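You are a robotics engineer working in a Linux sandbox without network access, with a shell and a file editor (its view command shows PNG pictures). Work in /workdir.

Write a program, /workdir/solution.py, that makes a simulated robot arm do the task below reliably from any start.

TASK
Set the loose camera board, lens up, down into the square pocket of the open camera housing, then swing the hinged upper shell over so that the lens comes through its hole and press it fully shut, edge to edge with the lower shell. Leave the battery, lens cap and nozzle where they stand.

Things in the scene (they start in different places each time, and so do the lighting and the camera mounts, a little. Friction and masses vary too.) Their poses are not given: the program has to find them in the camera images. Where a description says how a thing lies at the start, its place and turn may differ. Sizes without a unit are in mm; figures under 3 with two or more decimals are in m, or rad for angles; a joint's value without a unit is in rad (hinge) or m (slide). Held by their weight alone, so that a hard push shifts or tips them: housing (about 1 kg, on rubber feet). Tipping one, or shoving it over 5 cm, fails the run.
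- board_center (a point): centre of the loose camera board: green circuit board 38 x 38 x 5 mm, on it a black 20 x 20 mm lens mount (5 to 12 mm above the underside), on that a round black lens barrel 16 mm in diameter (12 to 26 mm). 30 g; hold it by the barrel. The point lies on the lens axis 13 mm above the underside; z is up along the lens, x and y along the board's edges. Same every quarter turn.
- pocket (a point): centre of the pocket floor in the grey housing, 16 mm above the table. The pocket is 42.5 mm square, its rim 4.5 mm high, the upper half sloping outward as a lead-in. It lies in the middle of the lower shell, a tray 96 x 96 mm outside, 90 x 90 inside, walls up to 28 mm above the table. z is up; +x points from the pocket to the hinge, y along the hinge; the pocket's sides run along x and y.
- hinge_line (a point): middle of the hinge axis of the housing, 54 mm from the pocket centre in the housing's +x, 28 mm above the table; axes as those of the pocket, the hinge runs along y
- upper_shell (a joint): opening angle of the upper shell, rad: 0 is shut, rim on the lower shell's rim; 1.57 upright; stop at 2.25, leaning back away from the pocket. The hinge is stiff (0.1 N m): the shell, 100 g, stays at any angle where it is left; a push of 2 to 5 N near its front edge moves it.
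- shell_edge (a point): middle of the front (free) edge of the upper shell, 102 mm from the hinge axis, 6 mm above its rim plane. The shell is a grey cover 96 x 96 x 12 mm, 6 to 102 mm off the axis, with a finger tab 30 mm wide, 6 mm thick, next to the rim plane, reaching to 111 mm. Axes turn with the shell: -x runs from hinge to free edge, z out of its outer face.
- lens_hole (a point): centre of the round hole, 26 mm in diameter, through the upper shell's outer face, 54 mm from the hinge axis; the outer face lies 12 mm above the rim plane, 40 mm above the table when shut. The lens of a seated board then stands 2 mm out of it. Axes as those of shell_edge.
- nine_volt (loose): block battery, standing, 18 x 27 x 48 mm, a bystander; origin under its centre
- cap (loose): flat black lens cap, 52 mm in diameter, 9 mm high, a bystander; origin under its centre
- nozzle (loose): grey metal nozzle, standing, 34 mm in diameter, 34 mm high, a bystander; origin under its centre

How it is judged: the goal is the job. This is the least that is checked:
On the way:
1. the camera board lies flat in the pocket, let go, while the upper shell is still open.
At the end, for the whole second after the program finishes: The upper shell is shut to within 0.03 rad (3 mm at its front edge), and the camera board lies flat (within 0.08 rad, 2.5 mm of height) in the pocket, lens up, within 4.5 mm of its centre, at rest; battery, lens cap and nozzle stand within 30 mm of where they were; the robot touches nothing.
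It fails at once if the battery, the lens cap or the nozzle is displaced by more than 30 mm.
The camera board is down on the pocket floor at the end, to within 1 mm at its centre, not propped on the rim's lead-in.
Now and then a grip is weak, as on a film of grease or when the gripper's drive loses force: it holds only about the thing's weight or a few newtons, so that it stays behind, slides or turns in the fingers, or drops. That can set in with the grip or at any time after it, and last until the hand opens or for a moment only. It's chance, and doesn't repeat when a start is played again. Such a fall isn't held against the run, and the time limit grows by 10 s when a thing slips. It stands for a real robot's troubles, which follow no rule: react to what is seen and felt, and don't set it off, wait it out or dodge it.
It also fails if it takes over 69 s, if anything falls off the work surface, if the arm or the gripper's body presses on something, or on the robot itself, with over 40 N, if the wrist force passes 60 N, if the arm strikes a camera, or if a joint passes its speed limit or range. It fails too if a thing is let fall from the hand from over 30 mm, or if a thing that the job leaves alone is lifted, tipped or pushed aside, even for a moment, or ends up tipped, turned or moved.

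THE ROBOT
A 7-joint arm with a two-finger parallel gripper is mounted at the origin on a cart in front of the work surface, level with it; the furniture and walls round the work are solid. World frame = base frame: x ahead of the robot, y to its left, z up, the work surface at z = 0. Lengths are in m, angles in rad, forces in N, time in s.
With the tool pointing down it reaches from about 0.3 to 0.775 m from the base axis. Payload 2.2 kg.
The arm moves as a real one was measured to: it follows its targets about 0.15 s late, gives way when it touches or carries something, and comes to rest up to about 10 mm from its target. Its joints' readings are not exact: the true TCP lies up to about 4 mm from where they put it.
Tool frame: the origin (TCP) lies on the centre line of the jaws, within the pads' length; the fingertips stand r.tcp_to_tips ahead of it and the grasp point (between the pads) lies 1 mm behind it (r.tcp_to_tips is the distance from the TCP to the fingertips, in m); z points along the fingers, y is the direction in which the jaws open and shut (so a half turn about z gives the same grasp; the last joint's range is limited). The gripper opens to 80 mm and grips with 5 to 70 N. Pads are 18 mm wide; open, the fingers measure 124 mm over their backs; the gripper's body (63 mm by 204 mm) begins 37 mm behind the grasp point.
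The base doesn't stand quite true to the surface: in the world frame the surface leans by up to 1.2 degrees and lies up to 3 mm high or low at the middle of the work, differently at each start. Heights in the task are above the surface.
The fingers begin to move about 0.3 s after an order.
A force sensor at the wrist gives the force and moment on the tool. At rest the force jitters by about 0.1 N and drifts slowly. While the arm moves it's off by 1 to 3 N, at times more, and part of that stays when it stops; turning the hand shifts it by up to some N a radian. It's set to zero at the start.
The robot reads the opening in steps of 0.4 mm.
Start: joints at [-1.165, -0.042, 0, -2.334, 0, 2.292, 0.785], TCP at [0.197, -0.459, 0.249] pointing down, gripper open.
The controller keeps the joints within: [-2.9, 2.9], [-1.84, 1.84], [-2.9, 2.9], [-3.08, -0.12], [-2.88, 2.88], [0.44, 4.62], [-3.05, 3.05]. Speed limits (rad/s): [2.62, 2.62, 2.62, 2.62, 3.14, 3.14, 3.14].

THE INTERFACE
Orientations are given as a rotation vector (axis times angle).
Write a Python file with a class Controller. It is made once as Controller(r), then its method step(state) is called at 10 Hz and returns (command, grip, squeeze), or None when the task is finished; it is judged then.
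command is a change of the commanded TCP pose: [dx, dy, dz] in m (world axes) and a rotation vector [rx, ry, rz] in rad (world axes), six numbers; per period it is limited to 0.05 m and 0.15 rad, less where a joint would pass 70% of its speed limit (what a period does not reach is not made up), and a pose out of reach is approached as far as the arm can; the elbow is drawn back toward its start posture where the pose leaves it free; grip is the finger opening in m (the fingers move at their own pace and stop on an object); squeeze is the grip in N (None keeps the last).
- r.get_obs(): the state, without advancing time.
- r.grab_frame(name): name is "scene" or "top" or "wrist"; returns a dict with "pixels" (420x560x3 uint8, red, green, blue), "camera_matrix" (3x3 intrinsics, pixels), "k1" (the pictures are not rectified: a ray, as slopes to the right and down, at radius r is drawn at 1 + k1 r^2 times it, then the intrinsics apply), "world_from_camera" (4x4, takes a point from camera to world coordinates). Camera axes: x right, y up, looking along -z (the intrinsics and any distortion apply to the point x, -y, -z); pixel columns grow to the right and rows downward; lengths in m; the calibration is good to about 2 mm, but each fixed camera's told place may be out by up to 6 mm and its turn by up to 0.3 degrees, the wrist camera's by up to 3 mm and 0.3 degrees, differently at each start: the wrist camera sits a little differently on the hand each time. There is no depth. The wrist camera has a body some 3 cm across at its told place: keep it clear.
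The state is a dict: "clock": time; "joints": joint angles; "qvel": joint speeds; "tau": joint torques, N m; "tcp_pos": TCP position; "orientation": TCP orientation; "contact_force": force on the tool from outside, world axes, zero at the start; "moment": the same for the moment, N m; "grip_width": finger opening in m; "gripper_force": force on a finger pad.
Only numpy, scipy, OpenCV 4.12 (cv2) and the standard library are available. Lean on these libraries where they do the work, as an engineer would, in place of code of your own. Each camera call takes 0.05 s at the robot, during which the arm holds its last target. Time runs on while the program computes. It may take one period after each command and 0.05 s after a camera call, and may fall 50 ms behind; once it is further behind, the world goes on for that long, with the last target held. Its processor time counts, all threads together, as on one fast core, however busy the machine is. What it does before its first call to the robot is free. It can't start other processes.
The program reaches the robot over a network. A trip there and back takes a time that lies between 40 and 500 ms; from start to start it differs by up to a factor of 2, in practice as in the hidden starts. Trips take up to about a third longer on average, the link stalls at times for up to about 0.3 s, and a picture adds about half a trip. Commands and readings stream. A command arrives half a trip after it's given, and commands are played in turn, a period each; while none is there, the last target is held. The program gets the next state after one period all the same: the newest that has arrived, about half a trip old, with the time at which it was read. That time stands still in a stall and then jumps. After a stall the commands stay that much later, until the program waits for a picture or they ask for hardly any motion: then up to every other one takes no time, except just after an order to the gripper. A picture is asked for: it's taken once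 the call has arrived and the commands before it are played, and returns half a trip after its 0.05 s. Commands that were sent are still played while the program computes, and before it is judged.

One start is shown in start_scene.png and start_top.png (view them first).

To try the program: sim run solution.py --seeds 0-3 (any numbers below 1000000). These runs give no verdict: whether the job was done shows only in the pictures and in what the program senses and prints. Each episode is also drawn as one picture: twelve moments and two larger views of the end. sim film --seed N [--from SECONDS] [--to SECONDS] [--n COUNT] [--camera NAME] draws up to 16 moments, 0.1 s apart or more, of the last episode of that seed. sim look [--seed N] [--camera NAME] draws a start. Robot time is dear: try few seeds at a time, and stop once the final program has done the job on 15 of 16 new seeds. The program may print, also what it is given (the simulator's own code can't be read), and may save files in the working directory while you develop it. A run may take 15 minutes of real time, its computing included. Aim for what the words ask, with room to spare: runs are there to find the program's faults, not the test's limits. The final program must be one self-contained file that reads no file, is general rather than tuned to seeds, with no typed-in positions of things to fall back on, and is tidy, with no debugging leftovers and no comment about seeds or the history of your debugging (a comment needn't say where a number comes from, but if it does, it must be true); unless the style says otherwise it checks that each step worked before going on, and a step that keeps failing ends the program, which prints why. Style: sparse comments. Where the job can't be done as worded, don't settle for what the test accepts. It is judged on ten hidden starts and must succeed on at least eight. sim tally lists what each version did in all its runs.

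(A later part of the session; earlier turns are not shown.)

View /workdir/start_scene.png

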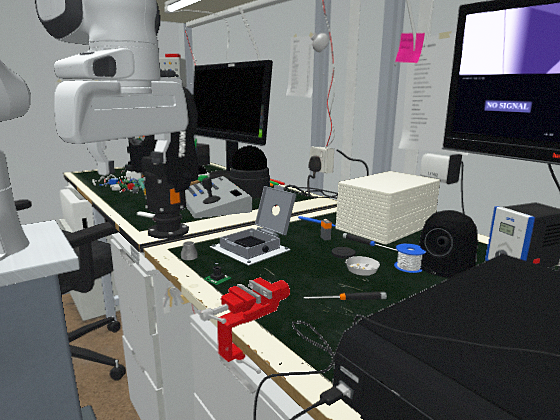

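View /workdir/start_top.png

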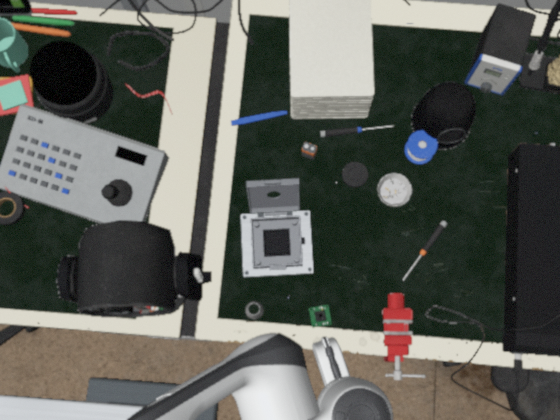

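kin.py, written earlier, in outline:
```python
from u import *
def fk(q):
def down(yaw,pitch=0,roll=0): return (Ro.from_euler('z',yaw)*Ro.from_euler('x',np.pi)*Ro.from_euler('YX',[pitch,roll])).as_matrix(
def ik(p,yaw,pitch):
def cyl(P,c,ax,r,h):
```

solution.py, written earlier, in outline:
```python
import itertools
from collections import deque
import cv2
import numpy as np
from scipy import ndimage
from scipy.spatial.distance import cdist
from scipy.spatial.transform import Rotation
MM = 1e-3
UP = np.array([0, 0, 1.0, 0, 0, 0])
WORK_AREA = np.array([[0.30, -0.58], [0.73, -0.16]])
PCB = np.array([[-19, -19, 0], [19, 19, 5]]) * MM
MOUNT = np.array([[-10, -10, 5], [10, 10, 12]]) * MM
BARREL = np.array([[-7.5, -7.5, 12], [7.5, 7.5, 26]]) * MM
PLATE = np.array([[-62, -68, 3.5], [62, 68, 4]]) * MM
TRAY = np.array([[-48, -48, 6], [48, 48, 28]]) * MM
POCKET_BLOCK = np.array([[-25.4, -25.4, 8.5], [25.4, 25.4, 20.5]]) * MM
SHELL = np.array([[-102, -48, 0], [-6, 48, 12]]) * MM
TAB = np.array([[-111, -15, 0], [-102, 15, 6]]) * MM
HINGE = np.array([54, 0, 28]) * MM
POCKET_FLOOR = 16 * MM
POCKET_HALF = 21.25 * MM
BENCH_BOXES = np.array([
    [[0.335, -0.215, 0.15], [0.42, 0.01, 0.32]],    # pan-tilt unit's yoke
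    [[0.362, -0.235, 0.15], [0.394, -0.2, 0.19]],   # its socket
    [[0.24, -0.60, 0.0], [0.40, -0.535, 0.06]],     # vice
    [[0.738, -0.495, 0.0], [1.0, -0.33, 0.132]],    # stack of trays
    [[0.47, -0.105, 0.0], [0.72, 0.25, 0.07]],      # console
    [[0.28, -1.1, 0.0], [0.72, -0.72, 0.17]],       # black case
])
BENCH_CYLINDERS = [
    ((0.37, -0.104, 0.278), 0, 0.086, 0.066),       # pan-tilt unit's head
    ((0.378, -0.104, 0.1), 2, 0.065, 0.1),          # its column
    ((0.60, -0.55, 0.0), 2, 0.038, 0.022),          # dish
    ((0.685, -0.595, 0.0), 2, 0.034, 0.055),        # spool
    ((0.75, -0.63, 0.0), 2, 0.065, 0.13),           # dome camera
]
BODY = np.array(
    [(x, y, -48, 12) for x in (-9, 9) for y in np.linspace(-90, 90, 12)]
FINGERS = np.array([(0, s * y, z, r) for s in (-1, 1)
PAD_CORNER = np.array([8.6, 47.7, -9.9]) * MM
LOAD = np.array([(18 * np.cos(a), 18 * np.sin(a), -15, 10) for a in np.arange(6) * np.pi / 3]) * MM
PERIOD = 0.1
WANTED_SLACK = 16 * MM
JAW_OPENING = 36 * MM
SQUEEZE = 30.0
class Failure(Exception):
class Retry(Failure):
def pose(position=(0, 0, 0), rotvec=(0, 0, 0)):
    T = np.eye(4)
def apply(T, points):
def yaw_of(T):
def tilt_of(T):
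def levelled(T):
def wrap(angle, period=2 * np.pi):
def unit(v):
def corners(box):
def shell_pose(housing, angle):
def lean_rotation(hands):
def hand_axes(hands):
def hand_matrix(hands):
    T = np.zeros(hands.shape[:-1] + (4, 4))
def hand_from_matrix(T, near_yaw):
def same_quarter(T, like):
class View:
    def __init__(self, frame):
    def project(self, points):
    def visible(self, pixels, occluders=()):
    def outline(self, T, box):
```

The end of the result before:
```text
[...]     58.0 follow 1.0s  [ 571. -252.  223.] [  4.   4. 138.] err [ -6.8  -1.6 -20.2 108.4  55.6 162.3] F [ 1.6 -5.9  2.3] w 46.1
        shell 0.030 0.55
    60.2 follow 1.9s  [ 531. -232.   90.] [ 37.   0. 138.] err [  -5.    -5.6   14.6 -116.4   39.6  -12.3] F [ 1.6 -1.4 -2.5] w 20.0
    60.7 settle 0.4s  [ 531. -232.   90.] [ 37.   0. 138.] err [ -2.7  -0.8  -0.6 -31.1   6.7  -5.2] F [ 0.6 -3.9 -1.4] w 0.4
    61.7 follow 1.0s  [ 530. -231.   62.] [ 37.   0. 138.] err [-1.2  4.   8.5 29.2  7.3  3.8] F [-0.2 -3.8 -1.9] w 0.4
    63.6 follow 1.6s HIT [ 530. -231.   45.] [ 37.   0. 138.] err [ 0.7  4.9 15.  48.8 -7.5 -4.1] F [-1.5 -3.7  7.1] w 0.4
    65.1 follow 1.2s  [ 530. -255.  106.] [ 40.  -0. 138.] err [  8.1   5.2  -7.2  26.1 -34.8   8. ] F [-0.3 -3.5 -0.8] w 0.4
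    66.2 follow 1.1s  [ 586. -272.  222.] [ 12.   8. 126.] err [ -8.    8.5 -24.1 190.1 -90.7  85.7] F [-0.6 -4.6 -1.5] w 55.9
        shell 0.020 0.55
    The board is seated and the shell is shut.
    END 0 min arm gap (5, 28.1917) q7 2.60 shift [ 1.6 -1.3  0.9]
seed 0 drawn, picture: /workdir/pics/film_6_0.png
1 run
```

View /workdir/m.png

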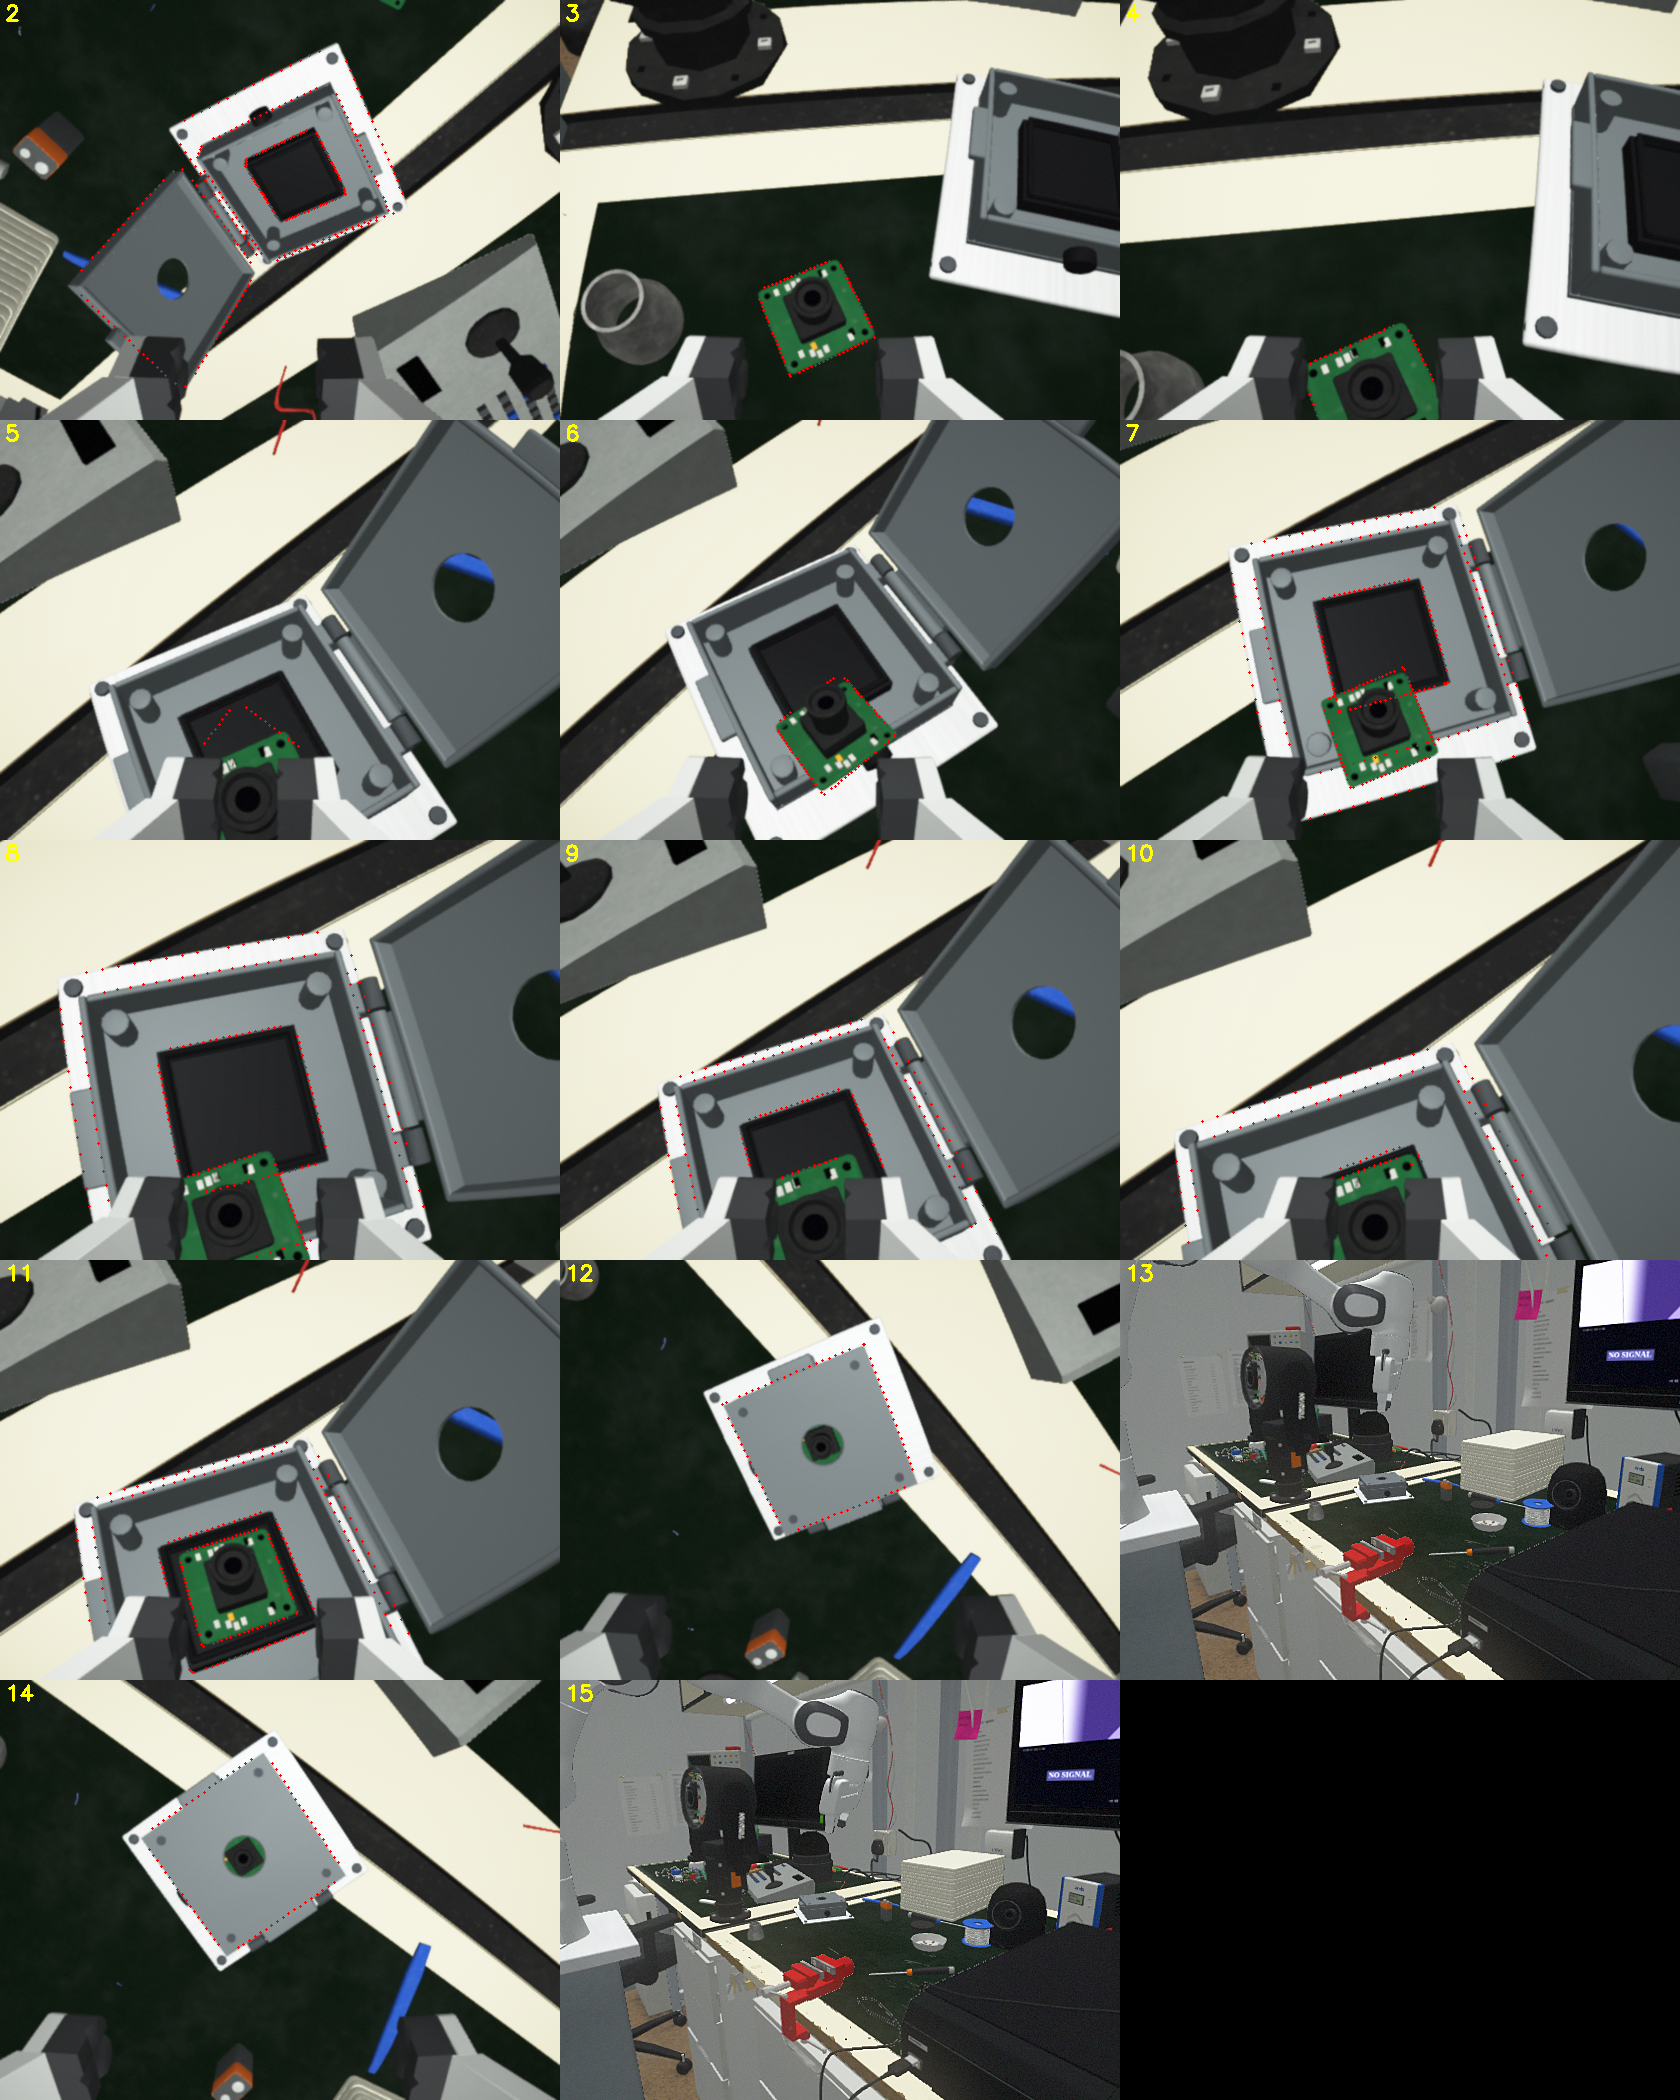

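```bash
cd /workdir; cat > lg.py <<'E'
from solution import *
import pickle,sys
np.set_printoptions(precision=1,suppress=True,linewidth=200,floatmode='fixed',sign=' ')
L,FR,FITS=pickle.load(open(f'd/r{sys.argv[1]}.pkl','rb'))
for st,t,tr in L:
    if float(sys.argv[2])<st['clock']<float(sys.argv[3]):
        h=hand_from_matrix(pose(st['tcp_pos'],st['orientation']),t[5]);print('%.2f'%st['clock'],t[:3]*1e3,'trim',tr*1e3,'err',(h-t)*1e3,'F',st['contact_force'],'sw %.2f'%elbow_swivel(st['joints']),'w %.1f %.0f'%(st['grip_width']*1e3,st['gripper_force']))
E
python3 lg.py 0 7.5 14; echo; python3 lg.py 0 26 30;echo;  python3 lg.py 0 41.4 44.5
```

```text
7.58 [ 428.3 -331.9   66.8] trim [ 0.2 -0.3  0.2  7.3  2.1 16.4] err [   0.5    2.0    1.7  -48.0  -11.3 -136.2] F [-1.7 -2.6 -2.5] sw 0.36 w 35.9 0
7.67 [ 428.3 -331.9   66.8] trim [ 0.4 -0.5  0.5 13.5  4.6 29.5] err [ -0.5   1.2  -0.7 -34.3 -12.7 -80.7] F [-2.9 -3.1 -1.9] sw 0.36 w 35.9 0
7.78 [ 428.3 -331.9   66.8] trim [ 0.5 -0.6  0.7 18.9  7.0 38.9] err [ -0.4   0.8  -1.4 -27.2 -12.3 -48.0] F [-1.8 -2.7 -1.6] sw 0.36 w 35.9 0
7.88 [ 427.9 -331.7   66.5] trim [ 0.5 -0.7  0.8 20.1  7.6 40.4] err [ -0.0   0.3  -0.3 -24.0 -10.2 -29.4] F [-1.8 -2.3 -1.3] sw 0.36 w 35.9 0
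8.27 [ 427.3 -330.7   65.5] trim [ 0.6 -0.7  0.7 20.5  7.7 39.4] err [ 0.1 -1.4  3.2 -7.2 -1.1 20.2] F [-1.7 -2.9 -1.5] sw 0.37 w 35.9 0
8.37 [ 426.4 -328.3   63.5] trim [ 0.6 -0.7  0.6 20.8  7.8 38.4] err [ 1.1 -3.7  4.9 -5.5  0.8 24.2] F [-2.0 -3.4 -1.6] sw 0.37 w 35.9 0
8.47 [ 426.0 -324.6   60.6] trim [ 0.7 -0.7  0.5 21.0  7.9 37.3] err [ 1.5 -7.4  7.7 -4.8  3.0 27.1] F [-2.0 -3.1 -1.0] sw 0.37 w 35.9 0
8.57 [ 426.1 -320.0   57.2] trim [ 0.7 -0.6  0.5 21.3  7.8 36.0] err [  0.8 -12.0  10.3  -4.9   6.3  29.8] F [-1.5 -3.1 -1.7] sw 0.36 w 35.9 0
8.67 [ 426.5 -315.1   53.7] trim [ 0.8 -0.6  0.5 21.6  7.5 34.6] err [ -0.5 -16.6  12.3  -5.4  10.2  31.4] F [-1.9 -3.7 -1.8] sw 0.36 w 35.9 0
8.77 [ 427.0 -310.2   50.3] trim [ 0.8 -0.5  0.4 21.8  6.9 33.1] err [ -1.0 -20.3  13.9  -3.5  12.4  31.8] F [-0.9 -3.4 -1.5] sw 0.35 w 35.9 0
8.87 [ 427.4 -305.3   46.9] trim [ 0.8 -0.4  0.4 21.6  6.2 31.5] err [ -1.7 -21.5  15.0   2.7  16.3  32.8] F [-2.3 -3.3 -2.2] sw 0.35 w 35.9 0
8.97 [ 427.9 -300.9   43.8] trim [ 0.8 -0.3  0.3 21.1  5.0 29.8] err [ -2.5 -20.6  15.5  11.5  22.1  34.8] F [-2.4 -4.2 -0.6] sw 0.34 w 35.9 0
9.07 [ 428.2 -297.5   41.4] trim [ 0.9 -0.2  0.1 20.0  3.6 27.9] err [ -3.0 -18.4  15.5  20.6  27.9  36.9] F [-2.4 -3.6 -1.4] sw 0.34 w 35.9 0
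9.16 [ 428.3 -295.7   40.1] trim [ 1.0 -0.2 -0.1 18.7  2.1 26.0] err [ -3.0 -15.2  14.3  27.1  31.4  38.1] F [-1.4 -2.9 -1.2] sw 0.33 w 35.9 0
9.27 [ 428.4 -295.1   39.7] trim [ 1.1 -0.2 -0.3 17.2  0.5 24.2] err [ -2.4 -10.5  11.0  29.9  31.8  37.4] F [-1.0 -3.2 -1.5] sw 0.33 w 35.9 0
9.37 [ 428.4 -295.0   39.6] trim [ 1.1 -0.2 -0.5 15.6 -1.1 22.4] err [-1.8 -6.0  7.5 30.9 31.0 36.0] F [-1.6 -2.9 -1.6] sw 0.33 w 35.9 0
9.45 [ 428.4 -295.0   39.6] trim [ 1.3 -0.1 -1.1  9.4 -7.0 15.4] err [-1.3 -3.0  5.0 31.0 29.7 34.6] F [-1.7 -2.7 -1.3] sw 0.32 w 35.9 0
9.57 [ 428.4 -295.0   39.6] trim [  1.5  -0.1  -1.5   3.3 -12.4   9.0] err [-0.8 -0.6  2.5 30.6 27.0 32.1] F [-1.5 -3.0 -1.4] sw 0.32 w 35.9 0
9.67 [ 428.4 -295.0   39.6] trim [  1.6  -0.1  -1.8  -2.7 -17.2   3.1] err [-0.5 -0.1  1.4 30.0 23.9 29.7] F [-2.0 -3.3 -1.3] sw 0.32 w 35.9 0
9.77 [ 428.4 -295.0   39.6] trim [  1.6   0.0  -1.9  -8.5 -21.2  -2.2] err [-0.2 -0.5  0.7 29.2 19.9 26.3] F [-2.1 -2.9 -1.3] sw 0.32 w 35.9 0
9.87 [ 428.4 -295.0   39.6] trim [  1.5   0.2  -1.8 -13.9 -23.9  -6.3] err [ 0.4 -0.8 -0.4 26.9 13.6 20.8] F [-2.1 -3.2 -1.6] sw 0.31 w 35.9 0
9.97 [ 428.4 -295.0   39.6] trim [  1.3   0.3  -1.5 -18.8 -25.4  -9.3] err [ 1.1 -0.8 -1.7 24.1  7.3 14.8] F [-2.7 -2.9 -2.1] sw 0.31 w 35.9 0
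10.07 [ 428.4 -295.0   39.6] trim [  0.9   0.5  -0.9 -23.0 -25.7 -11.1] err [ 1.8 -0.7 -2.9 21.1  1.7  8.9] F [-1.8 -2.8 -1.8] sw 0.31 w 35.9 0
10.17 [ 428.4 -295.0   39.6] trim [  0.5   0.6  -0.2 -26.5 -25.1 -11.8] err [ 2.2 -0.7 -3.6 17.4 -3.0  3.6] F [-2.2 -2.5 -1.5] sw 0.31 w 35.9 0
10.27 [ 428.4 -295.0   39.6] trim [  0.0   0.7   0.5 -29.1 -23.8 -11.6] err [ 2.3 -0.6 -3.6 13.0 -6.3 -0.8] F [-2.1 -2.8 -1.8] sw 0.30 w 35.9 0
10.37 [ 428.4 -295.0   39.6] trim [ -0.4   0.8   1.1 -30.7 -22.2 -10.8] err [ 2.2 -0.6 -3.0  8.2 -8.0 -4.0] F [-2.0 -3.3 -1.6] sw 0.30 w 35.9 0
10.47 [ 428.4 -295.0   39.6] trim [ -0.8   0.9   1.6 -31.4 -20.5  -9.6] err [ 1.9 -0.5 -2.2  3.6 -8.5 -6.1] F [-1.4 -2.6 -1.3] sw 0.29 w 35.9 0
10.56 [ 428.5 -295.1   39.7] trim [ -1.0   1.0   1.8 -31.4 -19.3  -8.5] err [ 1.4 -0.2 -1.5 -0.1 -7.8 -7.0] F [-1.9 -2.9 -1.3] sw 0.29 w 35.9 0
10.95 [ 428.6 -295.3   39.7] trim [ -0.9   1.0   1.7 -30.1 -18.9  -7.6] err [-0.5  0.4  0.7 -8.6 -2.4 -5.7] F [-1.7 -3.0 -1.4] sw 0.28 w 35.9 0
11.05 [ 428.7 -295.6   39.2] trim [ -0.9   0.9   1.6 -28.7 -18.5  -6.7] err [-0.8  0.8  1.1 -9.1 -1.5 -5.0] F [-1.7 -2.9 -1.4] sw 0.28 w 35.9 0
11.15 [ 428.9 -295.8   38.1] trim [ -0.8   0.9   1.5 -27.3 -18.1  -5.7] err [-1.0  1.0  2.1 -9.2 -1.2 -4.7] F [-1.9 -2.9 -1.8] sw 0.28 w 35.9 0
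11.25 [ 428.9 -295.9   36.4] trim [ -0.7   0.9   1.5 -25.9 -17.7  -4.9] err [-1.1  1.0  3.7 -9.4 -1.3 -4.5] F [-1.8 -3.1 -1.6] sw 0.28 w 35.9 0
11.34 [ 428.9 -295.9   34.4] trim [ -0.6   0.9   1.4 -24.4 -17.3  -4.0] err [-1.2  0.9  5.6 -9.5 -1.6 -4.5] F [-1.9 -2.8 -1.7] sw 0.28 w 35.9 0
11.45 [ 428.9 -295.9   32.4] trim [ -0.4   0.8   1.4 -23.0 -17.0  -3.3] err [-1.3  0.9  7.2 -9.5 -1.8 -4.4] F [-2.0 -3.0 -1.7] sw 0.27 w 35.9 0
11.55 [ 428.9 -295.9   30.7] trim [ -0.2   0.7   1.2 -21.5 -16.7  -2.6] err [-1.6  0.8  8.4 -9.8 -1.4 -4.1] F [-1.7 -2.8 -1.4] sw 0.27 w 35.9 0
11.65 [ 428.9 -295.9   29.6] trim [  0.1   0.5   0.9 -20.0 -16.7  -2.1] err [ -2.0   0.8   8.9 -10.3  -0.4  -3.4] F [-1.8 -2.9 -1.0] sw 0.27 w 35.9 0
11.75 [ 428.9 -295.9   29.0] trim [  0.5   0.4   0.4 -18.3 -16.8  -1.8] err [ -2.5   0.8   8.7 -11.1   1.1  -2.3] F [-1.6 -3.6 -1.3] sw 0.27 w 35.9 0
11.85 [ 428.9 -295.9   28.8] trim [  0.9   0.3  -0.3 -16.5 -17.3  -1.6] err [ -2.9   0.8   8.2 -11.9   2.9  -1.2] F [-2.1 -3.3 -1.2] sw 0.26 w 35.9 0
11.95 [ 428.9 -295.9   28.8] trim [  1.6   0.1  -1.4 -13.9 -18.1  -1.5] err [ -3.1   0.8   7.4 -13.0   4.3  -0.3] F [-1.2 -3.3 -1.8] sw 0.26 w 35.9 0
12.05 [ 428.9 -295.9   28.8] trim [  2.2  -0.1  -2.6 -11.2 -19.2  -1.6] err [ -3.3   0.9   6.7 -13.9   5.2   0.4] F [-1.9 -3.0 -1.8] sw 0.26 w 35.9 0
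12.15 [ 428.9 -295.9   28.8] trim [  2.9  -0.3  -3.7  -8.4 -20.3  -1.8] err [ -3.4   1.2   5.8 -13.8   5.5   0.7] F [-1.4 -3.1 -1.5] sw 0.26 w 35.9 0
12.25 [ 428.9 -295.9   28.8] trim [  3.6  -0.6  -4.7  -5.8 -21.3  -1.9] err [ -3.5   1.6   4.8 -13.0   5.2   0.6] F [-1.7 -2.6 -1.4] sw 0.26 w 35.9 0
12.35 [ 428.9 -295.9   28.8] trim [  4.3  -1.0  -5.4  -3.4 -22.1  -1.9] err [ -3.5   2.0   3.8 -11.8   4.2   0.1] F [-1.5 -2.8 -1.6] sw 0.26 w 35.9 0
12.45 [ 428.9 -295.9   28.8] trim [  5.0  -1.5  -6.0  -1.4 -22.7  -1.8] err [ -3.4   2.2   2.7 -10.2   2.9  -0.5] F [-2.4 -2.9 -1.0] sw 0.26 w 35.9 0
12.56 [ 428.9 -295.9   28.8] trim [  5.5  -1.9  -6.3   0.4 -22.9  -1.6] err [-2.8  2.0  1.6 -8.8  1.0 -1.1] F [-1.8 -2.5 -1.4] sw 0.26 w 35.9 0
12.65 [ 428.9 -295.9   28.8] trim [  6.0  -2.2  -6.4   2.0 -22.7  -1.2] err [-2.0  1.6  0.5 -8.0 -0.9 -1.7] F [-1.7 -2.8 -1.2] sw 0.26 w 35.9 0
12.75 [ 428.9 -295.9   28.8] trim [  6.2  -2.4  -6.3   3.4 -22.1  -0.8] err [-1.2  1.1 -0.6 -7.2 -2.9 -2.4] F [-2.4 -3.2 -1.0] sw 0.26 w 35.9 0
12.85 [ 428.9 -295.9   28.8] trim [  6.2  -2.5  -6.0   4.8 -21.2  -0.2] err [-0.3  0.5 -1.5 -6.9 -4.7 -3.0] F [-2.1 -3.0 -1.4] sw 0.26 w 35.9 0
12.95 [ 428.9 -295.9   28.8] trim [  6.1  -2.5  -5.5   6.2 -20.0   0.5] err [ 0.6 -0.1 -2.2 -7.0 -6.2 -3.3] F [-2.0 -3.2 -1.3] sw 0.26 w 35.9 0
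13.04 [ 428.9 -295.9   28.8] trim [  5.9  -2.3  -5.0   7.6 -18.5   1.2] err [ 1.2 -0.6 -2.7 -7.3 -7.4 -3.6] F [-1.6 -3.1 -1.1] sw 0.26 w 35.9 0
13.16 [ 428.9 -295.9   28.8] trim [  5.5  -2.1  -4.4   9.2 -16.8   1.9] err [ 1.8 -1.2 -3.0 -7.8 -8.2 -3.6] F [-1.7 -3.1 -1.3] sw 0.26 w 35.9 0
13.24 [ 428.9 -295.9   28.8] trim [  5.1  -1.8  -3.8  10.9 -15.1   2.6] err [ 2.1 -1.4 -3.0 -8.3 -8.5 -3.5] F [-1.8 -3.0 -1.5] sw 0.26 w 35.9 0
13.34 [ 428.9 -295.9   28.8] trim [  4.6  -1.5  -3.2  12.7 -13.4   3.3] err [ 2.3 -1.6 -3.0 -8.9 -8.6 -3.3] F [-1.8 -2.9 -1.4] sw 0.26 w 35.9 0
13.45 [ 428.9 -295.9   28.8] trim [  4.1  -1.2  -2.6  14.5 -11.7   3.9] err [ 2.4 -1.7 -2.9 -9.2 -8.6 -3.1] F [-2.1 -2.9 -1.2] sw 0.26 w 35.9 0
13.55 [ 428.9 -295.9   28.8] trim [  3.6  -0.8  -2.0  16.3 -10.0   4.5] err [ 2.4 -1.7 -2.9 -9.2 -8.5 -3.1] F [-2.0 -3.0 -1.5] sw 0.26 w 35.9 0
13.65 [ 428.9 -295.9   28.8] trim [ 3.1 -0.5 -1.4 18.2 -8.3  5.1] err [ 2.4 -1.7 -2.9 -9.2 -8.5 -3.1] F [-2.0 -2.7 -1.5] sw 0.26 w 35.9 0
13.75 [ 428.9 -295.9   28.8] trim [ 2.6 -0.1 -0.8 20.0 -6.6  5.8] err [ 2.4 -1.7 -2.9 -9.2 -8.5 -3.1] F [-2.2 -3.0 -1.4] sw 0.26 w 35.9 0
13.85 [ 428.9 -295.9   28.8] trim [ 2.2  0.2 -0.2 21.9 -4.9  6.4] err [ 2.4 -1.7 -2.9 -9.2 -8.5 -3.1] F [-1.9 -3.0 -1.5] sw 0.26 w 35.9 0
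13.95 [ 428.9 -295.9   28.8] trim [ 2.2  0.2 -0.2 21.9 -4.9  6.4] err [ 2.2 -1.5 -2.8 -7.9 -7.7 -2.8] F [-2.5 -2.9 -1.3] sw 0.26 w 35.9 0

26.05 [ 522.5 -282.1   96.5] trim [ -4.0  -2.8   1.3 -33.3  12.7 -27.2] err [  3.9   3.0   3.7  21.8 -37.8  13.2] F [-2.4 -3.3 -0.8] sw 0.21 w 35.9 0
26.15 [ 522.5 -282.1   96.5] trim [ -4.4  -3.0   0.6 -36.2  18.7 -26.6] err [  2.3   0.7   3.4  14.3 -29.9  -3.1] F [-1.7 -3.4 -1.3] sw 0.20 w 35.9 0
26.25 [ 522.6 -282.2   96.7] trim [ -4.5  -2.9   0.5 -36.7  19.8 -26.1] err [  0.5  -0.7   1.9  10.6 -24.6 -10.9] F [-2.2 -2.9 -1.1] sw 0.20 w 35.9 0
26.68 [ 523.0 -282.0   96.4] trim [ -4.4  -2.8   0.6 -36.5  19.7 -25.3] err [ -2.2  -2.0  -1.0  -0.5  -5.9 -19.3] F [-2.4 -2.5 -1.3] sw 0.19 w 35.9 0
26.78 [ 524.1 -281.3   95.3] trim [ -4.3  -2.7   0.6 -36.3  19.6 -24.5] err [ -3.2  -2.8   0.2   1.4 -13.2 -22.8] F [-2.1 -3.1 -1.2] sw 0.19 w 35.9 0
26.90 [ 525.8 -279.7   92.3] trim [ -4.2  -2.6   0.7 -36.2  19.5 -23.7] err [ -5.2  -4.7   3.1   2.4 -17.8 -24.9] F [-2.5 -3.0 -1.3] sw 0.19 w 35.9 0
26.92 [ 528.0 -277.5   88.1] trim [ -4.1  -2.5   0.8 -36.0  19.5 -22.9] err [ -7.4  -6.9   7.3   3.1 -20.0 -25.9] F [-2.2 -2.7 -1.3] sw 0.19 w 35.9 0
26.92 [ 530.3 -274.9   83.3] trim [ -4.0  -2.4   0.8 -35.9  19.7 -21.9] err [ -9.7  -9.5  12.1   3.1 -20.0 -25.9] F [-2.2 -2.7 -1.3] sw 0.19 w 35.9 0
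27.19 [ 532.7 -272.3   78.4] trim [ -3.8  -2.3   0.8 -35.8  19.6 -21.1] err [-11.8 -10.4  16.3  -0.3  -6.3 -19.3] F [-2.5 -2.7 -0.5] sw 0.19 w 35.9 0
27.29 [ 535.1 -269.6   73.6] trim [ -3.6  -2.2   0.7 -35.6  19.6 -20.2] err [-13.8 -12.3  20.8  -2.0  -3.2 -18.0] F [-2.0 -2.5 -1.4] sw 0.19 w 35.9 0
27.39 [ 537.2 -267.3   69.2] trim [ -3.3  -2.0   0.4 -35.5  19.7 -19.4] err [-15.7 -14.2  24.9  -3.1  -0.5 -16.5] F [-2.5 -2.8 -1.6] sw 0.19 w 35.9 0
27.49 [ 538.8 -265.5   65.8] trim [ -2.9  -1.8  -0.1 -35.3  19.5 -18.7] err [-16.5 -14.4  27.9  -4.2   2.9 -14.1] F [-2.2 -2.5 -0.3] sw 0.19 w 35.9 0
27.59 [ 539.7 -264.5   64.0] trim [ -2.4  -1.5  -0.8 -35.0  19.2 -18.1] err [-15.9 -12.2  28.4  -6.1   6.4 -11.5] F [-2.4 -2.0 -0.5] sw 0.19 w 35.9 0
27.70 [ 540.0 -264.2   63.4] trim [ -1.9  -1.4  -1.5 -34.6  18.7 -17.7] err [-14.5  -8.8  24.8  -8.4  10.7  -9.1] F [-2.3 -2.8 -1.1] sw 0.19 w 35.9 0
27.80 [ 540.0 -264.2   63.3] trim [ -1.4  -1.3  -2.2 -34.0  17.9 -17.3] err [-13.5  -5.5  19.0 -10.4  15.1  -8.6] F [-1.6 -1.9 -0.9] sw 0.19 w 35.9 0
27.89 [ 540.0 -264.2   63.3] trim [  0.9  -1.0  -4.4 -31.6  14.1 -15.5] err [-12.9  -2.8  13.5 -12.3  19.0  -8.9] F [-1.9 -3.2 -1.4] sw 0.20 w 35.9 0
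27.99 [ 540.0 -264.2   63.3] trim [  3.2  -0.9  -6.0 -28.7   9.7 -13.7] err [-11.7  -0.5   8.6 -14.1  21.9  -8.8] F [-2.2 -2.6 -1.3] sw 0.20 w 35.9 0
28.09 [ 540.0 -264.2   63.3] trim [  5.2  -1.1  -7.0 -25.7   5.2 -12.0] err [-10.0   0.9   5.3 -15.4  22.9  -8.3] F [-1.7 -2.5 -1.5] sw 0.20 w 35.9 0
28.19 [ 540.0 -264.2   63.3] trim [  6.9  -1.4  -7.6 -22.5   0.6 -10.4] err [ -8.6   1.4   3.2 -16.1  22.8  -8.3] F [-2.4 -2.8 -1.1] sw 0.21 w 35.9 0
28.29 [ 540.0 -264.2   63.3] trim [  8.5  -1.7  -8.1 -19.2  -3.8  -8.6] err [ -7.8   1.3   2.1 -16.2  22.1  -8.9] F [-2.5 -2.5 -1.0] sw 0.21 w 35.9 0
28.39 [ 540.0 -264.2   63.3] trim [  9.9  -1.9  -8.3 -16.0  -8.0  -6.8] err [ -7.0   1.1   1.4 -15.9  21.0  -9.3] F [-2.4 -2.8 -0.9] sw 0.21 w 35.9 0
28.42 [ 540.0 -264.2   63.3] trim [ 11.2  -2.1  -8.6 -12.9 -12.2  -4.9] err [ -6.6   1.1   1.1 -15.7  20.6  -9.4] F [-3.1 -2.8 -0.3] sw 0.21 w 35.9 0
28.42 [ 540.0 -264.2   63.3] trim [ 12.5  -2.3  -8.8  -9.7 -16.3  -3.0] err [ -6.6   1.1   1.1 -15.7  20.6  -9.4] F [-3.1 -2.8 -0.3] sw 0.21 w 35.9 0
28.69 [ 540.0 -264.2   63.3] trim [ 12.6  -2.7  -8.2  -7.4 -19.2  -1.0] err [ -0.8   1.7  -3.0 -11.5  14.4 -10.0] F [-2.2 -2.7 -1.1] sw 0.22 w 35.9 0
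28.79 [ 540.0 -264.2   63.3] trim [ 12.4  -3.0  -7.4  -5.5 -21.6   1.1] err [  1.2   1.4  -4.0  -9.9  12.0 -10.4] F [-2.4 -2.9 -1.0] sw 0.22 w 35.9 0
28.89 [ 540.0 -264.2   63.3] trim [ 11.9  -3.2  -6.5  -3.7 -23.6   3.2] err [  2.6   1.1  -4.5  -8.9  10.0 -10.6] F [-2.2 -2.9 -1.0] sw 0.23 w 35.9 0
28.99 [ 540.0 -264.2   63.3] trim [ 11.1  -3.4  -5.5  -2.1 -25.2   5.3] err [  3.9   0.9  -4.8  -8.1   8.3 -10.5] F [-1.9 -2.9 -0.8] sw 0.23 w 35.9 0
29.09 [ 540.0 -264.2   63.3] trim [ 10.0  -3.6  -4.5  -0.6 -26.6   7.3] err [  5.3   0.9  -5.0  -7.2   6.6 -10.1] F [-2.0 -2.8 -1.1] sw 0.23 w 35.9 0
29.19 [ 540.0 -264.2   63.3] trim [  8.7  -3.7  -3.5   0.6 -27.5   9.1] err [ 6.6  0.9 -5.3 -5.9  4.6 -8.9] F [-2.3 -3.2 -1.0] sw 0.23 w 35.9 0
29.28 [ 540.0 -264.2   63.3] trim [  7.3  -3.8  -2.4   1.5 -28.0  10.6] err [ 7.3  0.5 -5.4 -4.8  2.5 -7.4] F [-2.5 -3.1 -1.4] sw 0.23 w 35.9 0
29.39 [ 540.0 -264.2   63.3] trim [  5.8  -3.7  -1.4   2.4 -27.9  11.7] err [ 7.3 -0.4 -5.1 -4.2 -0.3 -5.5] F [-2.6 -2.4 -1.5] sw 0.24 w 35.9 0
29.49 [ 540.0 -264.2   63.3] trim [  4.4  -3.5  -0.5   3.1 -27.3  12.4] err [ 7.2 -1.3 -4.5 -3.8 -3.1 -3.7] F [-2.3 -2.3 -1.1] sw 0.24 w 35.9 0
29.59 [ 540.0 -264.2   63.3] trim [  2.9  -3.1   0.3   3.8 -26.1  12.8] err [ 7.1 -2.0 -3.8 -3.3 -5.8 -1.8] F [-2.8 -2.4 -1.2] sw 0.24 w 35.9 0
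29.69 [ 540.0 -264.2   63.3] trim [  1.5  -2.5   1.0   4.3 -24.5  12.8] err [ 7.0 -2.8 -3.3 -2.9 -8.2  0.1] F [-2.3 -2.7 -1.7] sw 0.24 w 35.9 0
29.79 [ 540.0 -264.2   63.3] trim [  0.2  -1.8   1.5   4.9 -22.4  12.4] err [  6.9  -3.7  -2.8  -2.7 -10.6   1.7] F [-2.4 -2.1 -1.4] sw 0.24 w 35.9 0
29.88 [ 540.0 -264.2   63.2] trim [ -0.8  -1.1   1.9   5.3 -20.5  12.0] err [  6.7  -4.4  -2.2  -2.2 -11.9   3.6] F [-2.0 -2.8 -1.3] sw 0.24 w 35.9 0

41.48 [ 562.4 -241.1   53.3] trim [-1.3  0.3  1.2 -6.3 -3.0 -1.1] err [ 0.3 -0.6  0.3 -7.4 -2.4 -4.9] F [-1.7 -1.4 -1.8] sw 0.37 w 18.9 28
41.58 [ 562.4 -241.1   53.2] trim [-1.4  0.3  1.2 -5.2 -2.7 -0.4] err [ 0.2 -0.6  0.3 -7.3 -2.2 -5.1] F [-1.7 -2.0 -1.6] sw 0.37 w 18.9 28
41.68 [ 562.4 -241.1   52.8] trim [-1.4  0.4  1.2 -4.1 -2.4  0.4] err [ 0.1 -0.6  0.7 -7.4 -2.1 -5.2] F [-2.2 -1.6 -1.6] sw 0.37 w 18.9 28
41.78 [ 562.4 -241.1   52.0] trim [-1.4  0.5  1.2 -3.0 -2.0  1.2] err [ 0.1 -0.6  1.5 -7.4 -2.1 -5.2] F [-1.9 -1.8 -1.6] sw 0.37 w 18.9 28
41.88 [ 562.4 -241.1   50.9] trim [-1.4  0.6  1.2 -1.9 -1.7  2.0] err [ 0.1 -0.6  2.5 -7.3 -2.1 -5.2] F [-2.3 -1.8 -1.7] sw 0.37 w 18.9 28
41.98 [ 562.4 -241.1   49.7] trim [-1.4  0.7  1.2 -0.8 -1.4  2.8] err [ 0.1 -0.5  3.7 -7.2 -2.0 -5.2] F [-1.8 -1.9 -1.7] sw 0.37 w 18.9 28
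42.08 [ 562.4 -241.1   48.5] trim [-1.4  0.7  1.2  0.3 -1.2  3.6] err [-0.1 -0.4  4.8 -7.1 -1.7 -5.3] F [-1.7 -2.0 -1.7] sw 0.37 w 18.9 28
42.18 [ 562.4 -241.1   47.3] trim [-1.4  0.8  1.2  1.3 -1.0  4.4] err [-0.4 -0.4  5.7 -7.1 -1.2 -5.8] F [-1.7 -2.0 -1.5] sw 0.37 w 18.9 28
42.29 [ 562.4 -241.1   46.1] trim [-1.2  0.8  1.2  2.4 -0.9  5.4] err [-0.9 -0.3  6.4 -7.0 -0.5 -6.4] F [-1.6 -2.1 -1.4] sw 0.37 w 18.9 28
42.38 [ 562.4 -241.1   44.9] trim [-1.0  0.9  1.2  3.4 -0.9  6.4] err [-1.4 -0.2  7.2 -7.0  0.1 -7.1] F [-2.3 -2.1 -1.7] sw 0.37 w 18.9 28
42.48 [ 562.4 -241.1   43.7] trim [-0.7  0.9  1.2  4.5 -1.1  7.5] err [-1.9 -0.2  7.9 -6.9  0.9 -7.4] F [-1.7 -2.4 -1.8] sw 0.37 w 18.9 28
42.58 [ 562.4 -241.1   42.5] trim [-0.4  0.9  1.2  5.5 -1.3  8.6] err [-2.3 -0.1  8.7 -6.8  1.3 -7.1] F [-2.1 -2.2 -1.4] sw 0.37 w 18.9 28
42.68 [ 562.4 -241.1   41.3] trim [ 0.0  0.9  1.2  6.4 -1.5  9.6] err [-2.7  0.1  9.0 -6.0  1.7 -6.5] F [-1.5 -2.1 -1.4] sw 0.37 w 18.9 28
42.78 [ 562.4 -241.1   40.1] trim [ 0.5  0.8  1.2  7.1 -1.9 10.4] err [-3.1  0.6  9.0 -4.5  2.3 -5.7] F [-1.7 -2.0 -1.6] sw 0.37 w 18.9 28
42.88 [ 562.4 -241.1   39.0] trim [ 1.0  0.6  1.2  7.5 -2.3 11.1] err [-3.5  1.2  8.9 -2.9  2.9 -4.7] F [-1.9 -1.8 -1.8] sw 0.37 w 18.9 28
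42.98 [ 562.4 -241.1   38.1] trim [ 1.6  0.4  1.2  7.7 -2.8 11.7] err [-3.8  1.6  8.8 -1.6  3.3 -3.7] F [-2.1 -1.8 -1.5] sw 0.37 w 18.9 28
43.08 [ 562.4 -241.1   37.6] trim [ 2.2  0.1  1.2  7.8 -3.3 12.1] err [-3.8  1.8  8.6 -0.6  3.3 -2.5] F [-1.6 -2.1 -0.7] sw 0.37 w 18.9 28
43.18 [ 562.4 -241.1   37.3] trim [ 2.7 -0.1  1.2  7.9 -3.7 12.4] err [-3.6  1.7  8.4 -0.4  2.6 -2.0] F [-1.8 -1.8 -0.4] sw 0.37 w 18.9 28
43.28 [ 562.4 -241.1   37.3] trim [ 3.2 -0.4  1.2  7.8 -3.9 12.6] err [-3.3  1.5  7.8  0.2  1.8 -1.5] F [-1.9 -2.6 -1.1] sw 0.37 w 18.9 28
43.38 [ 562.4 -241.1   37.3] trim [ 3.2 -0.4  1.2  7.8 -3.9 12.6] err [-2.9  1.5  7.0  1.1  0.9 -0.5] F [-2.5 -0.8  1.2] sw 0.37 w 18.9 28
43.48 [ 562.4 -241.1   37.3] trim [ 3.2 -0.4  1.2  7.8 -3.9 12.6] err [-2.2  1.2  7.1  0.8  0.0  0.1] F [-2.1 -1.7  0.4] sw 0.37 w 18.9 28
43.58 [ 562.4 -241.1   37.3] trim [ 3.2 -0.4  1.2  7.8 -3.9 12.6] err [-1.7  0.9  7.1  0.7 -0.8  0.1] F [-2.4 -1.7  0.6] sw 0.37 w 18.9 28
43.68 [ 562.4 -241.1   37.3] trim [ 3.2 -0.4  1.2  7.8 -3.9 12.6] err [-1.2  0.7  7.0  0.6 -1.6  0.1] F [-2.7 -1.7  0.8] sw 0.37 w 18.9 28
43.78 [ 562.4 -241.1   37.3] trim [ 3.2 -0.4  1.2  7.8 -3.9 12.6] err [-1.0  0.5  7.0  0.5 -2.0  0.2] F [-2.8 -1.5  1.1] sw 0.37 w 18.9 28
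43.88 [ 562.4 -241.1   37.3] trim [ 3.2 -0.4  1.2  7.8 -3.9 12.6] err [-0.9  0.5  7.0  0.5 -2.0  0.2] F [-1.9 -2.7 -1.1] sw 0.37 w 19.7 0
43.88 [ 562.4 -241.1   37.3] trim [ 3.2 -0.4  1.2  7.8 -3.9 12.6] err [-0.9  0.5  7.0  0.5 -2.0  0.2] F [-1.9 -2.7 -1.1] sw 0.37 w 19.7 0
44.08 [ 562.4 -241.1   37.3] trim [ 3.2 -0.4  1.2  7.8 -3.9 12.6] err [-1.1  1.1  5.3  2.7 -2.0 -1.3] F [-2.1 -2.3 -1.3] sw 0.38 w 34.8 0
44.18 [ 562.4 -241.1   37.3] trim [ 3.2 -0.4  1.2  7.8 -3.9 12.6] err [-0.9  1.0  5.0  3.0 -2.5 -1.7] F [-1.9 -2.0 -1.5] sw 0.38 w 35.9 0
44.28 [ 562.4 -241.1   37.3] trim [ 3.2 -0.4  1.2  7.8 -3.9 12.6] err [-0.8  0.8  5.0  2.7 -2.8 -1.8] F [-1.7 -1.7 -1.5] sw 0.38 w 35.9 0
44.38 [ 562.3 -241.1   38.2] trim [ 3.2 -0.4  1.2  7.8 -3.9 12.6] err [-0.7  0.7  4.2  2.5 -2.8 -1.6] F [-2.0 -2.2 -1.5] sw 0.38 w 35.9 0
44.48 [ 562.2 -241.0   40.8] trim [ 3.2 -0.4  1.2  7.8 -3.9 12.6] err [-0.6  0.6  1.6  2.1 -2.3 -1.4] F [-2.0 -2.0 -1.5] sw 0.38 w 35.9 0
```

```bash
cd /workdir; cat > armsim.py <<'E'
from kin import fk,np,pickle,cv2,Ro
def FJ(q):
    O=fk(q);T=O[7].copy();T[:3,3]+=.0008*T[:3,2]
    return T,np.c_[np.cross(O[:7,:3,2],T[:3,3]-O[:7,:3,3]),O[:7,:3,2]].T
def diff(A,B): return np.r_[A[:3,3]-B[:3,3],Ro.from_matrix(A[:3,:3]@B[:3,:3].T).as_rotvec()]
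KQ=np.array([40,30,50,25,35,25,10.])
E
cat > a8.py <<'E'
from armsim import *
from solution import hand_matrix,pose
from scipy.optimize import least_squares
rows=[]
for n in('p1','p2','p3','r0'):
    L=pickle.load(open(f'd/{n}.pkl','rb'))[0]
    C=[hand_matrix(l[1]+l[2]) if n[0]=='r' else pose(l[1],l[2]) for l in L]
    for k in range(8,len(L)-1):
        st=L[k][0];v=diff(C[k-3],C[k-4])
        if abs(L[k+1][0]['clock']-L[k-7][0]['clock']-.8)>.03 or np.linalg.norm(v[:3])>.007 or np.linalg.norm(v[3:])>.02: continue
        if np.linalg.norm(diff(C[k-3],C[k-7])[:3])>.028 or np.linalg.norm(diff(C[k-3],C[k-7])[3:])>.08: continue
        T,J=FJ(st['joints']);rows.append((J,diff(C[k-4],T),v,(L[k+1][0]['joints']-L[k-1][0]['joints'])/.2))
J,E,V,Q=(np.array(a) for a in zip(*rows));Jp=np.linalg.pinv(J);M=abs(Q)>.004;print(len(J),M.sum(0))
def tau(x):
    e=E+x[2]*V;return np.einsum('nij,ni->nj',J,e*np.repeat(x[:2],3))+KQ*np.einsum('nji,ni->nj',Jp,e)
for x0 in([400,15,0],[750,15,0]):
    t=tau(np.array(x0))*np.sign(Q);print(x0,[np.percentile(t[M[:,j],j],[20,50,80]).round(2).tolist() for j in range(7)])
def res(x):
    t=tau(x)*np.sign(Q);return np.concatenate([t[M[:,j],j]/t[M[:,j],j].mean()-1 for j in range(7)])
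x=least_squares(res,[600,15,0],x_scale=[100,5,.1],loss='soft_l1',f_scale=.3).x;t=tau(x)
print(x)
for j in range(7): print(j,np.percentile(t[Q[:,j]>.004,j],[20,50,80]),np.percentile(t[Q[:,j]<-.004,j],[20,50,80]))
E
python3 a8.py
```

```text
766 [370 377 429 465 183 288 316]
[400, 15, 0] [[-0.08, 0.14, 0.37], [0.41, 1.11, 1.59], [-0.35, -0.08, 0.43], [-0.09, 0.28, 1.23], [0.05, 0.41, 1.14], [0.96, 1.15, 1.35], [0.24, 0.35, 0.39]]
[750, 15, 0] [[-0.13, 0.29, 0.75], [0.32, 1.45, 2.09], [-0.59, -0.13, 0.71], [-0.25, 0.38, 1.89], [0.06, 0.46, 1.34], [0.94, 1.35, 1.59], [0.24, 0.35, 0.39]]
[140.574    3.894    2.9815]
0 [-0.077   0.1344  0.833 ] [-0.4337 -0.2568 -0.0178]
1 [0.5796 1.0682 1.5798] [-1.8015 -1.4815 -1.3497]
2 [-0.2018  0.3776  0.9395] [-0.2629  0.0823  0.262 ]
3 [0.483  0.8164 1.25  ] [-1.3947 -0.9056 -0.6118]
4 [0.402  0.7558 1.0883] [-0.2732 -0.1581 -0.0319]
5 [0.7915 1.0995 1.4073] [-1.3984 -0.9866 -0.774 ]
6 [0.1337 0.2143 0.3097] [-0.3106 -0.2239 -0.177 ]
```

```bash
cd /workdir; cat > a9.py <<'E'
from armsim import *
from solution import hand_matrix,pose
D=[]
for n in('p1','p3','r0'):
    L=pickle.load(open(f'd/{n}.pkl','rb'))[0][:530]
    C=[hand_matrix(l[1]+l[2]) if n[0]=='r' else pose(l[1],l[2]) for l in L];q=L[0][0]['joints'].copy();Q=[];Js=[]
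    for c in C:
        J=FJ(q)[1];N=np.eye(7)-np.linalg.pinv(J)@J;q=q-.1*N[:,2]*q[2]
        for _ in range(2): T,J=FJ(q);q=q+np.linalg.pinv(J)@diff(c,T)
        Q.append(q);Js.append(J)
    Q=np.array(Q);M=np.array([l[0]['joints'] for l in L]);print('q3 rms',np.std(Q[:-4,2]-M[4:,2]),M[:,2].std())
    slow=np.array([k>8 and np.linalg.norm(diff(C[k-2],C[k-8])*[1,1,1,.2,.2,.2])<.015 for k in range(len(L))]);D.append((Q,np.array(Js),slow,np.array([diff(C[k-4],pose(L[k][0]['tcp_pos'],L[k][0]['orientation'])) for k in range(len(L))])))
def sim(X):
    X=np.exp(X);O=[]
    for Q,Js,slow,E in D:
        q=np.tile(Q[0],(len(X),1))
        for k in range(4,len(Q)):
            J=Js[k-4];K=X[:,7,None,None]*(J[:3].T@J[:3])+X[:,8,None,None]*(J[3:].T@J[3:])+X[:,11:18,None]*np.eye(7)
            A=K*(1+X[:,9,None,None])+X[:,10,None,None]*np.diag(KQ);r=np.einsum('nij,nj->ni',K,Q[k-3]-q);d=0*q
            for _ in range(8):
                for j in range(7):
                    t=r[:,j]-(A[:,j]*d).sum(1)+A[:,j,j]*d[:,j];d[:,j]=np.sign(t)*np.maximum(abs(t)-X[:,j],0)/A[:,j,j]
            q=q+d
            if slow[k]: O.append((((Q[k-4]-q)@J.T)-E[k])*np.repeat([1e3,150],3))
    return np.hstack(O)
x0=np.log(np.r_[.5,1.2,.5,1,.5,1,.3,400,15,.3,.5,KQ]);x=x0.copy()
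print('raw',np.vstack([d[3][d[2]] for d in D]).std(0)*1e3)
for it in range(14):
    R=sim(x+np.vstack([0*x,.05*np.eye(18)]));G=(R[1:]-R[0]).T/.05;w=1/np.sqrt(1+R[0]**2);x-=np.clip(np.linalg.solve(G.T*w@G+8*np.eye(18),G.T*w@R[0]+3*(x-x0)),-.4,.4)
print(np.exp(x).round(2).tolist(),R[0].reshape(-1,6).std(0)/np.repeat([1,.15],3));np.save('d/arm.npy',np.exp(x))
E
OMP_NUM_THREADS=1 python3 a9.py
```

```text
q3 rms 0.05308962082652481 0.1072852474023958
q3 rms 0.0149753907641075 0.07407081022356868
q3 rms 0.16265396758771136 0.15029251225025372
raw [ 2.9125  2.06    3.5861 13.5768  9.3081 10.5013]
[0.45, 0.37, 0.43, 0.21, 1.07, 0.45, 0.17, 190.22, 1.83, 0.48, 1.07, 43.75, 15.73, 54.01, 8.23, 57.75, 15.31, 9.9] [1.3196 1.1523 2.7384 4.7398 4.6224 4.4527]
```

```bash
cd /workdir; cat > a10.py <<'E'
from armsim import *
from kin import Q0
A=[];B=[]
for n in('p1','p2','p3','p4','r0'):
    L=pickle.load(open(f'd/{n}.pkl','rb'))[0];Q=np.array([l[0]['joints'] for l in L]);a=[];b=[]
    for k in range(len(Q)-1):
        q=(Q[k]+Q[k+1])/2;v=np.linalg.svd(FJ(q)[1])[2][-1];v*=np.sign(v[2]);a.append(v*(Q0-q));b.append(v@(Q[k+1]-Q[k]))
    m=len(a)//10*10;A.append(np.array(a)[:m].reshape(-1,10,7).mean(1));B.append(np.array(b)[:m].reshape(-1,10).mean(1))
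    if n=='r0':
        for k in range(0,len(B[-1]),2): print(k,Q[k*10+5].round(2),B[-1][k].round(4))
A=np.vstack(A);B=np.hstack(B);w=np.linalg.lstsq(A,B,rcond=None)[0];print(w,B.std(),(B-A@w).std())
E
python3 a10.py
```

```text
0 [-1.16 -0.04  0.01 -2.34  0.    2.29  0.82] -0.001
2 [-0.72  0.31  0.2  -1.99  0.16  2.33  2.52] -0.0033
4 [-0.97  0.44  0.33 -1.95  0.32  2.16  0.77] -0.0089
6 [-1.29  0.81  0.49 -1.75  0.3   1.84 -1.47] -0.0145
8 [-1.21  0.86  0.42 -1.75  0.37  1.82 -1.75] -0.0062
10 [-1.16  0.82  0.36 -1.8   0.42  1.86 -1.78] -0.0037
12 [-1.14  0.85  0.35 -1.77  0.43  1.86 -1.79] -0.0002
14 [-1.14  0.83  0.33 -1.72  0.43  1.79 -1.79] -0.0041
16 [-1.11  0.69  0.47 -1.98  1.02  2.31 -1.62] -0.0007
18 [-1.12  0.67  0.48 -2.03  1.09  2.37 -1.61] 0.0012
20 [-1.12  0.72  0.49 -2.01  1.09  2.4  -1.64] 0.0002
22 [-1.19  0.6   0.48 -2.08  1.06  2.34 -1.62] -0.001
24 [-0.96  0.54  0.37 -2.06  0.75  2.49 -1.51] -0.0004
26 [-0.93  0.65  0.4  -2.    0.75  2.56 -1.51] 0.0037
28 [-0.97  0.65  0.42 -2.03  0.75  2.58 -1.54] 0.0007
30 [-0.97  0.67  0.43 -2.02  0.75  2.6  -1.54] 0.0001
32 [-1.02  0.57  0.43 -2.04  0.75  2.53 -1.52] -0.001
34 [-1.13  0.77  0.53 -1.93  0.95  2.3  -1.59] 0.0002
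36 [-1.09  0.79  0.53 -1.93  0.96  2.39 -1.6 ] -0.0001
38 [-1.09  0.79  0.53 -1.94  0.96  2.39 -1.6 ] -0.0002
40 [-1.09  0.82  0.53 -1.92  0.96  2.39 -1.62] -0.0001
42 [-1.13  0.61  0.53 -1.92  0.85  2.29 -1.62] -0.0001
44 [-0.64  1.01  0.28 -1.1  -0.03  2.01 -2.46] -0.0134
46 [-0.56  0.82  0.13 -1.37 -0.02  2.   -2.52] -0.0058
48 [-0.57  0.62  0.08 -1.78  0.09  2.08 -2.58] -0.0036
50 [-0.58  0.67  0.08 -1.78  0.1   2.08 -2.6 ] -0.0
52 [-0.58  0.61  0.08 -1.75  0.1   2.   -2.6 ] -0.001
54 [-0.49  0.42  0.02 -1.83  0.19  2.05 -2.18] -0.0004
56 [-0.74  0.7   0.2  -1.79  0.49  2.02 -2.51] 0.0025
58 [-0.78  0.72  0.24 -1.78  0.48  2.04 -2.51] 0.0021
60 [-0.78  0.6   0.26 -1.67  0.36  1.93 -2.3 ] 0.0035
[-0.0008  0.0301  0.0609  0.001   0.0523  0.0547  0.0012] 0.004618569112570936 0.0016444609132278101
```

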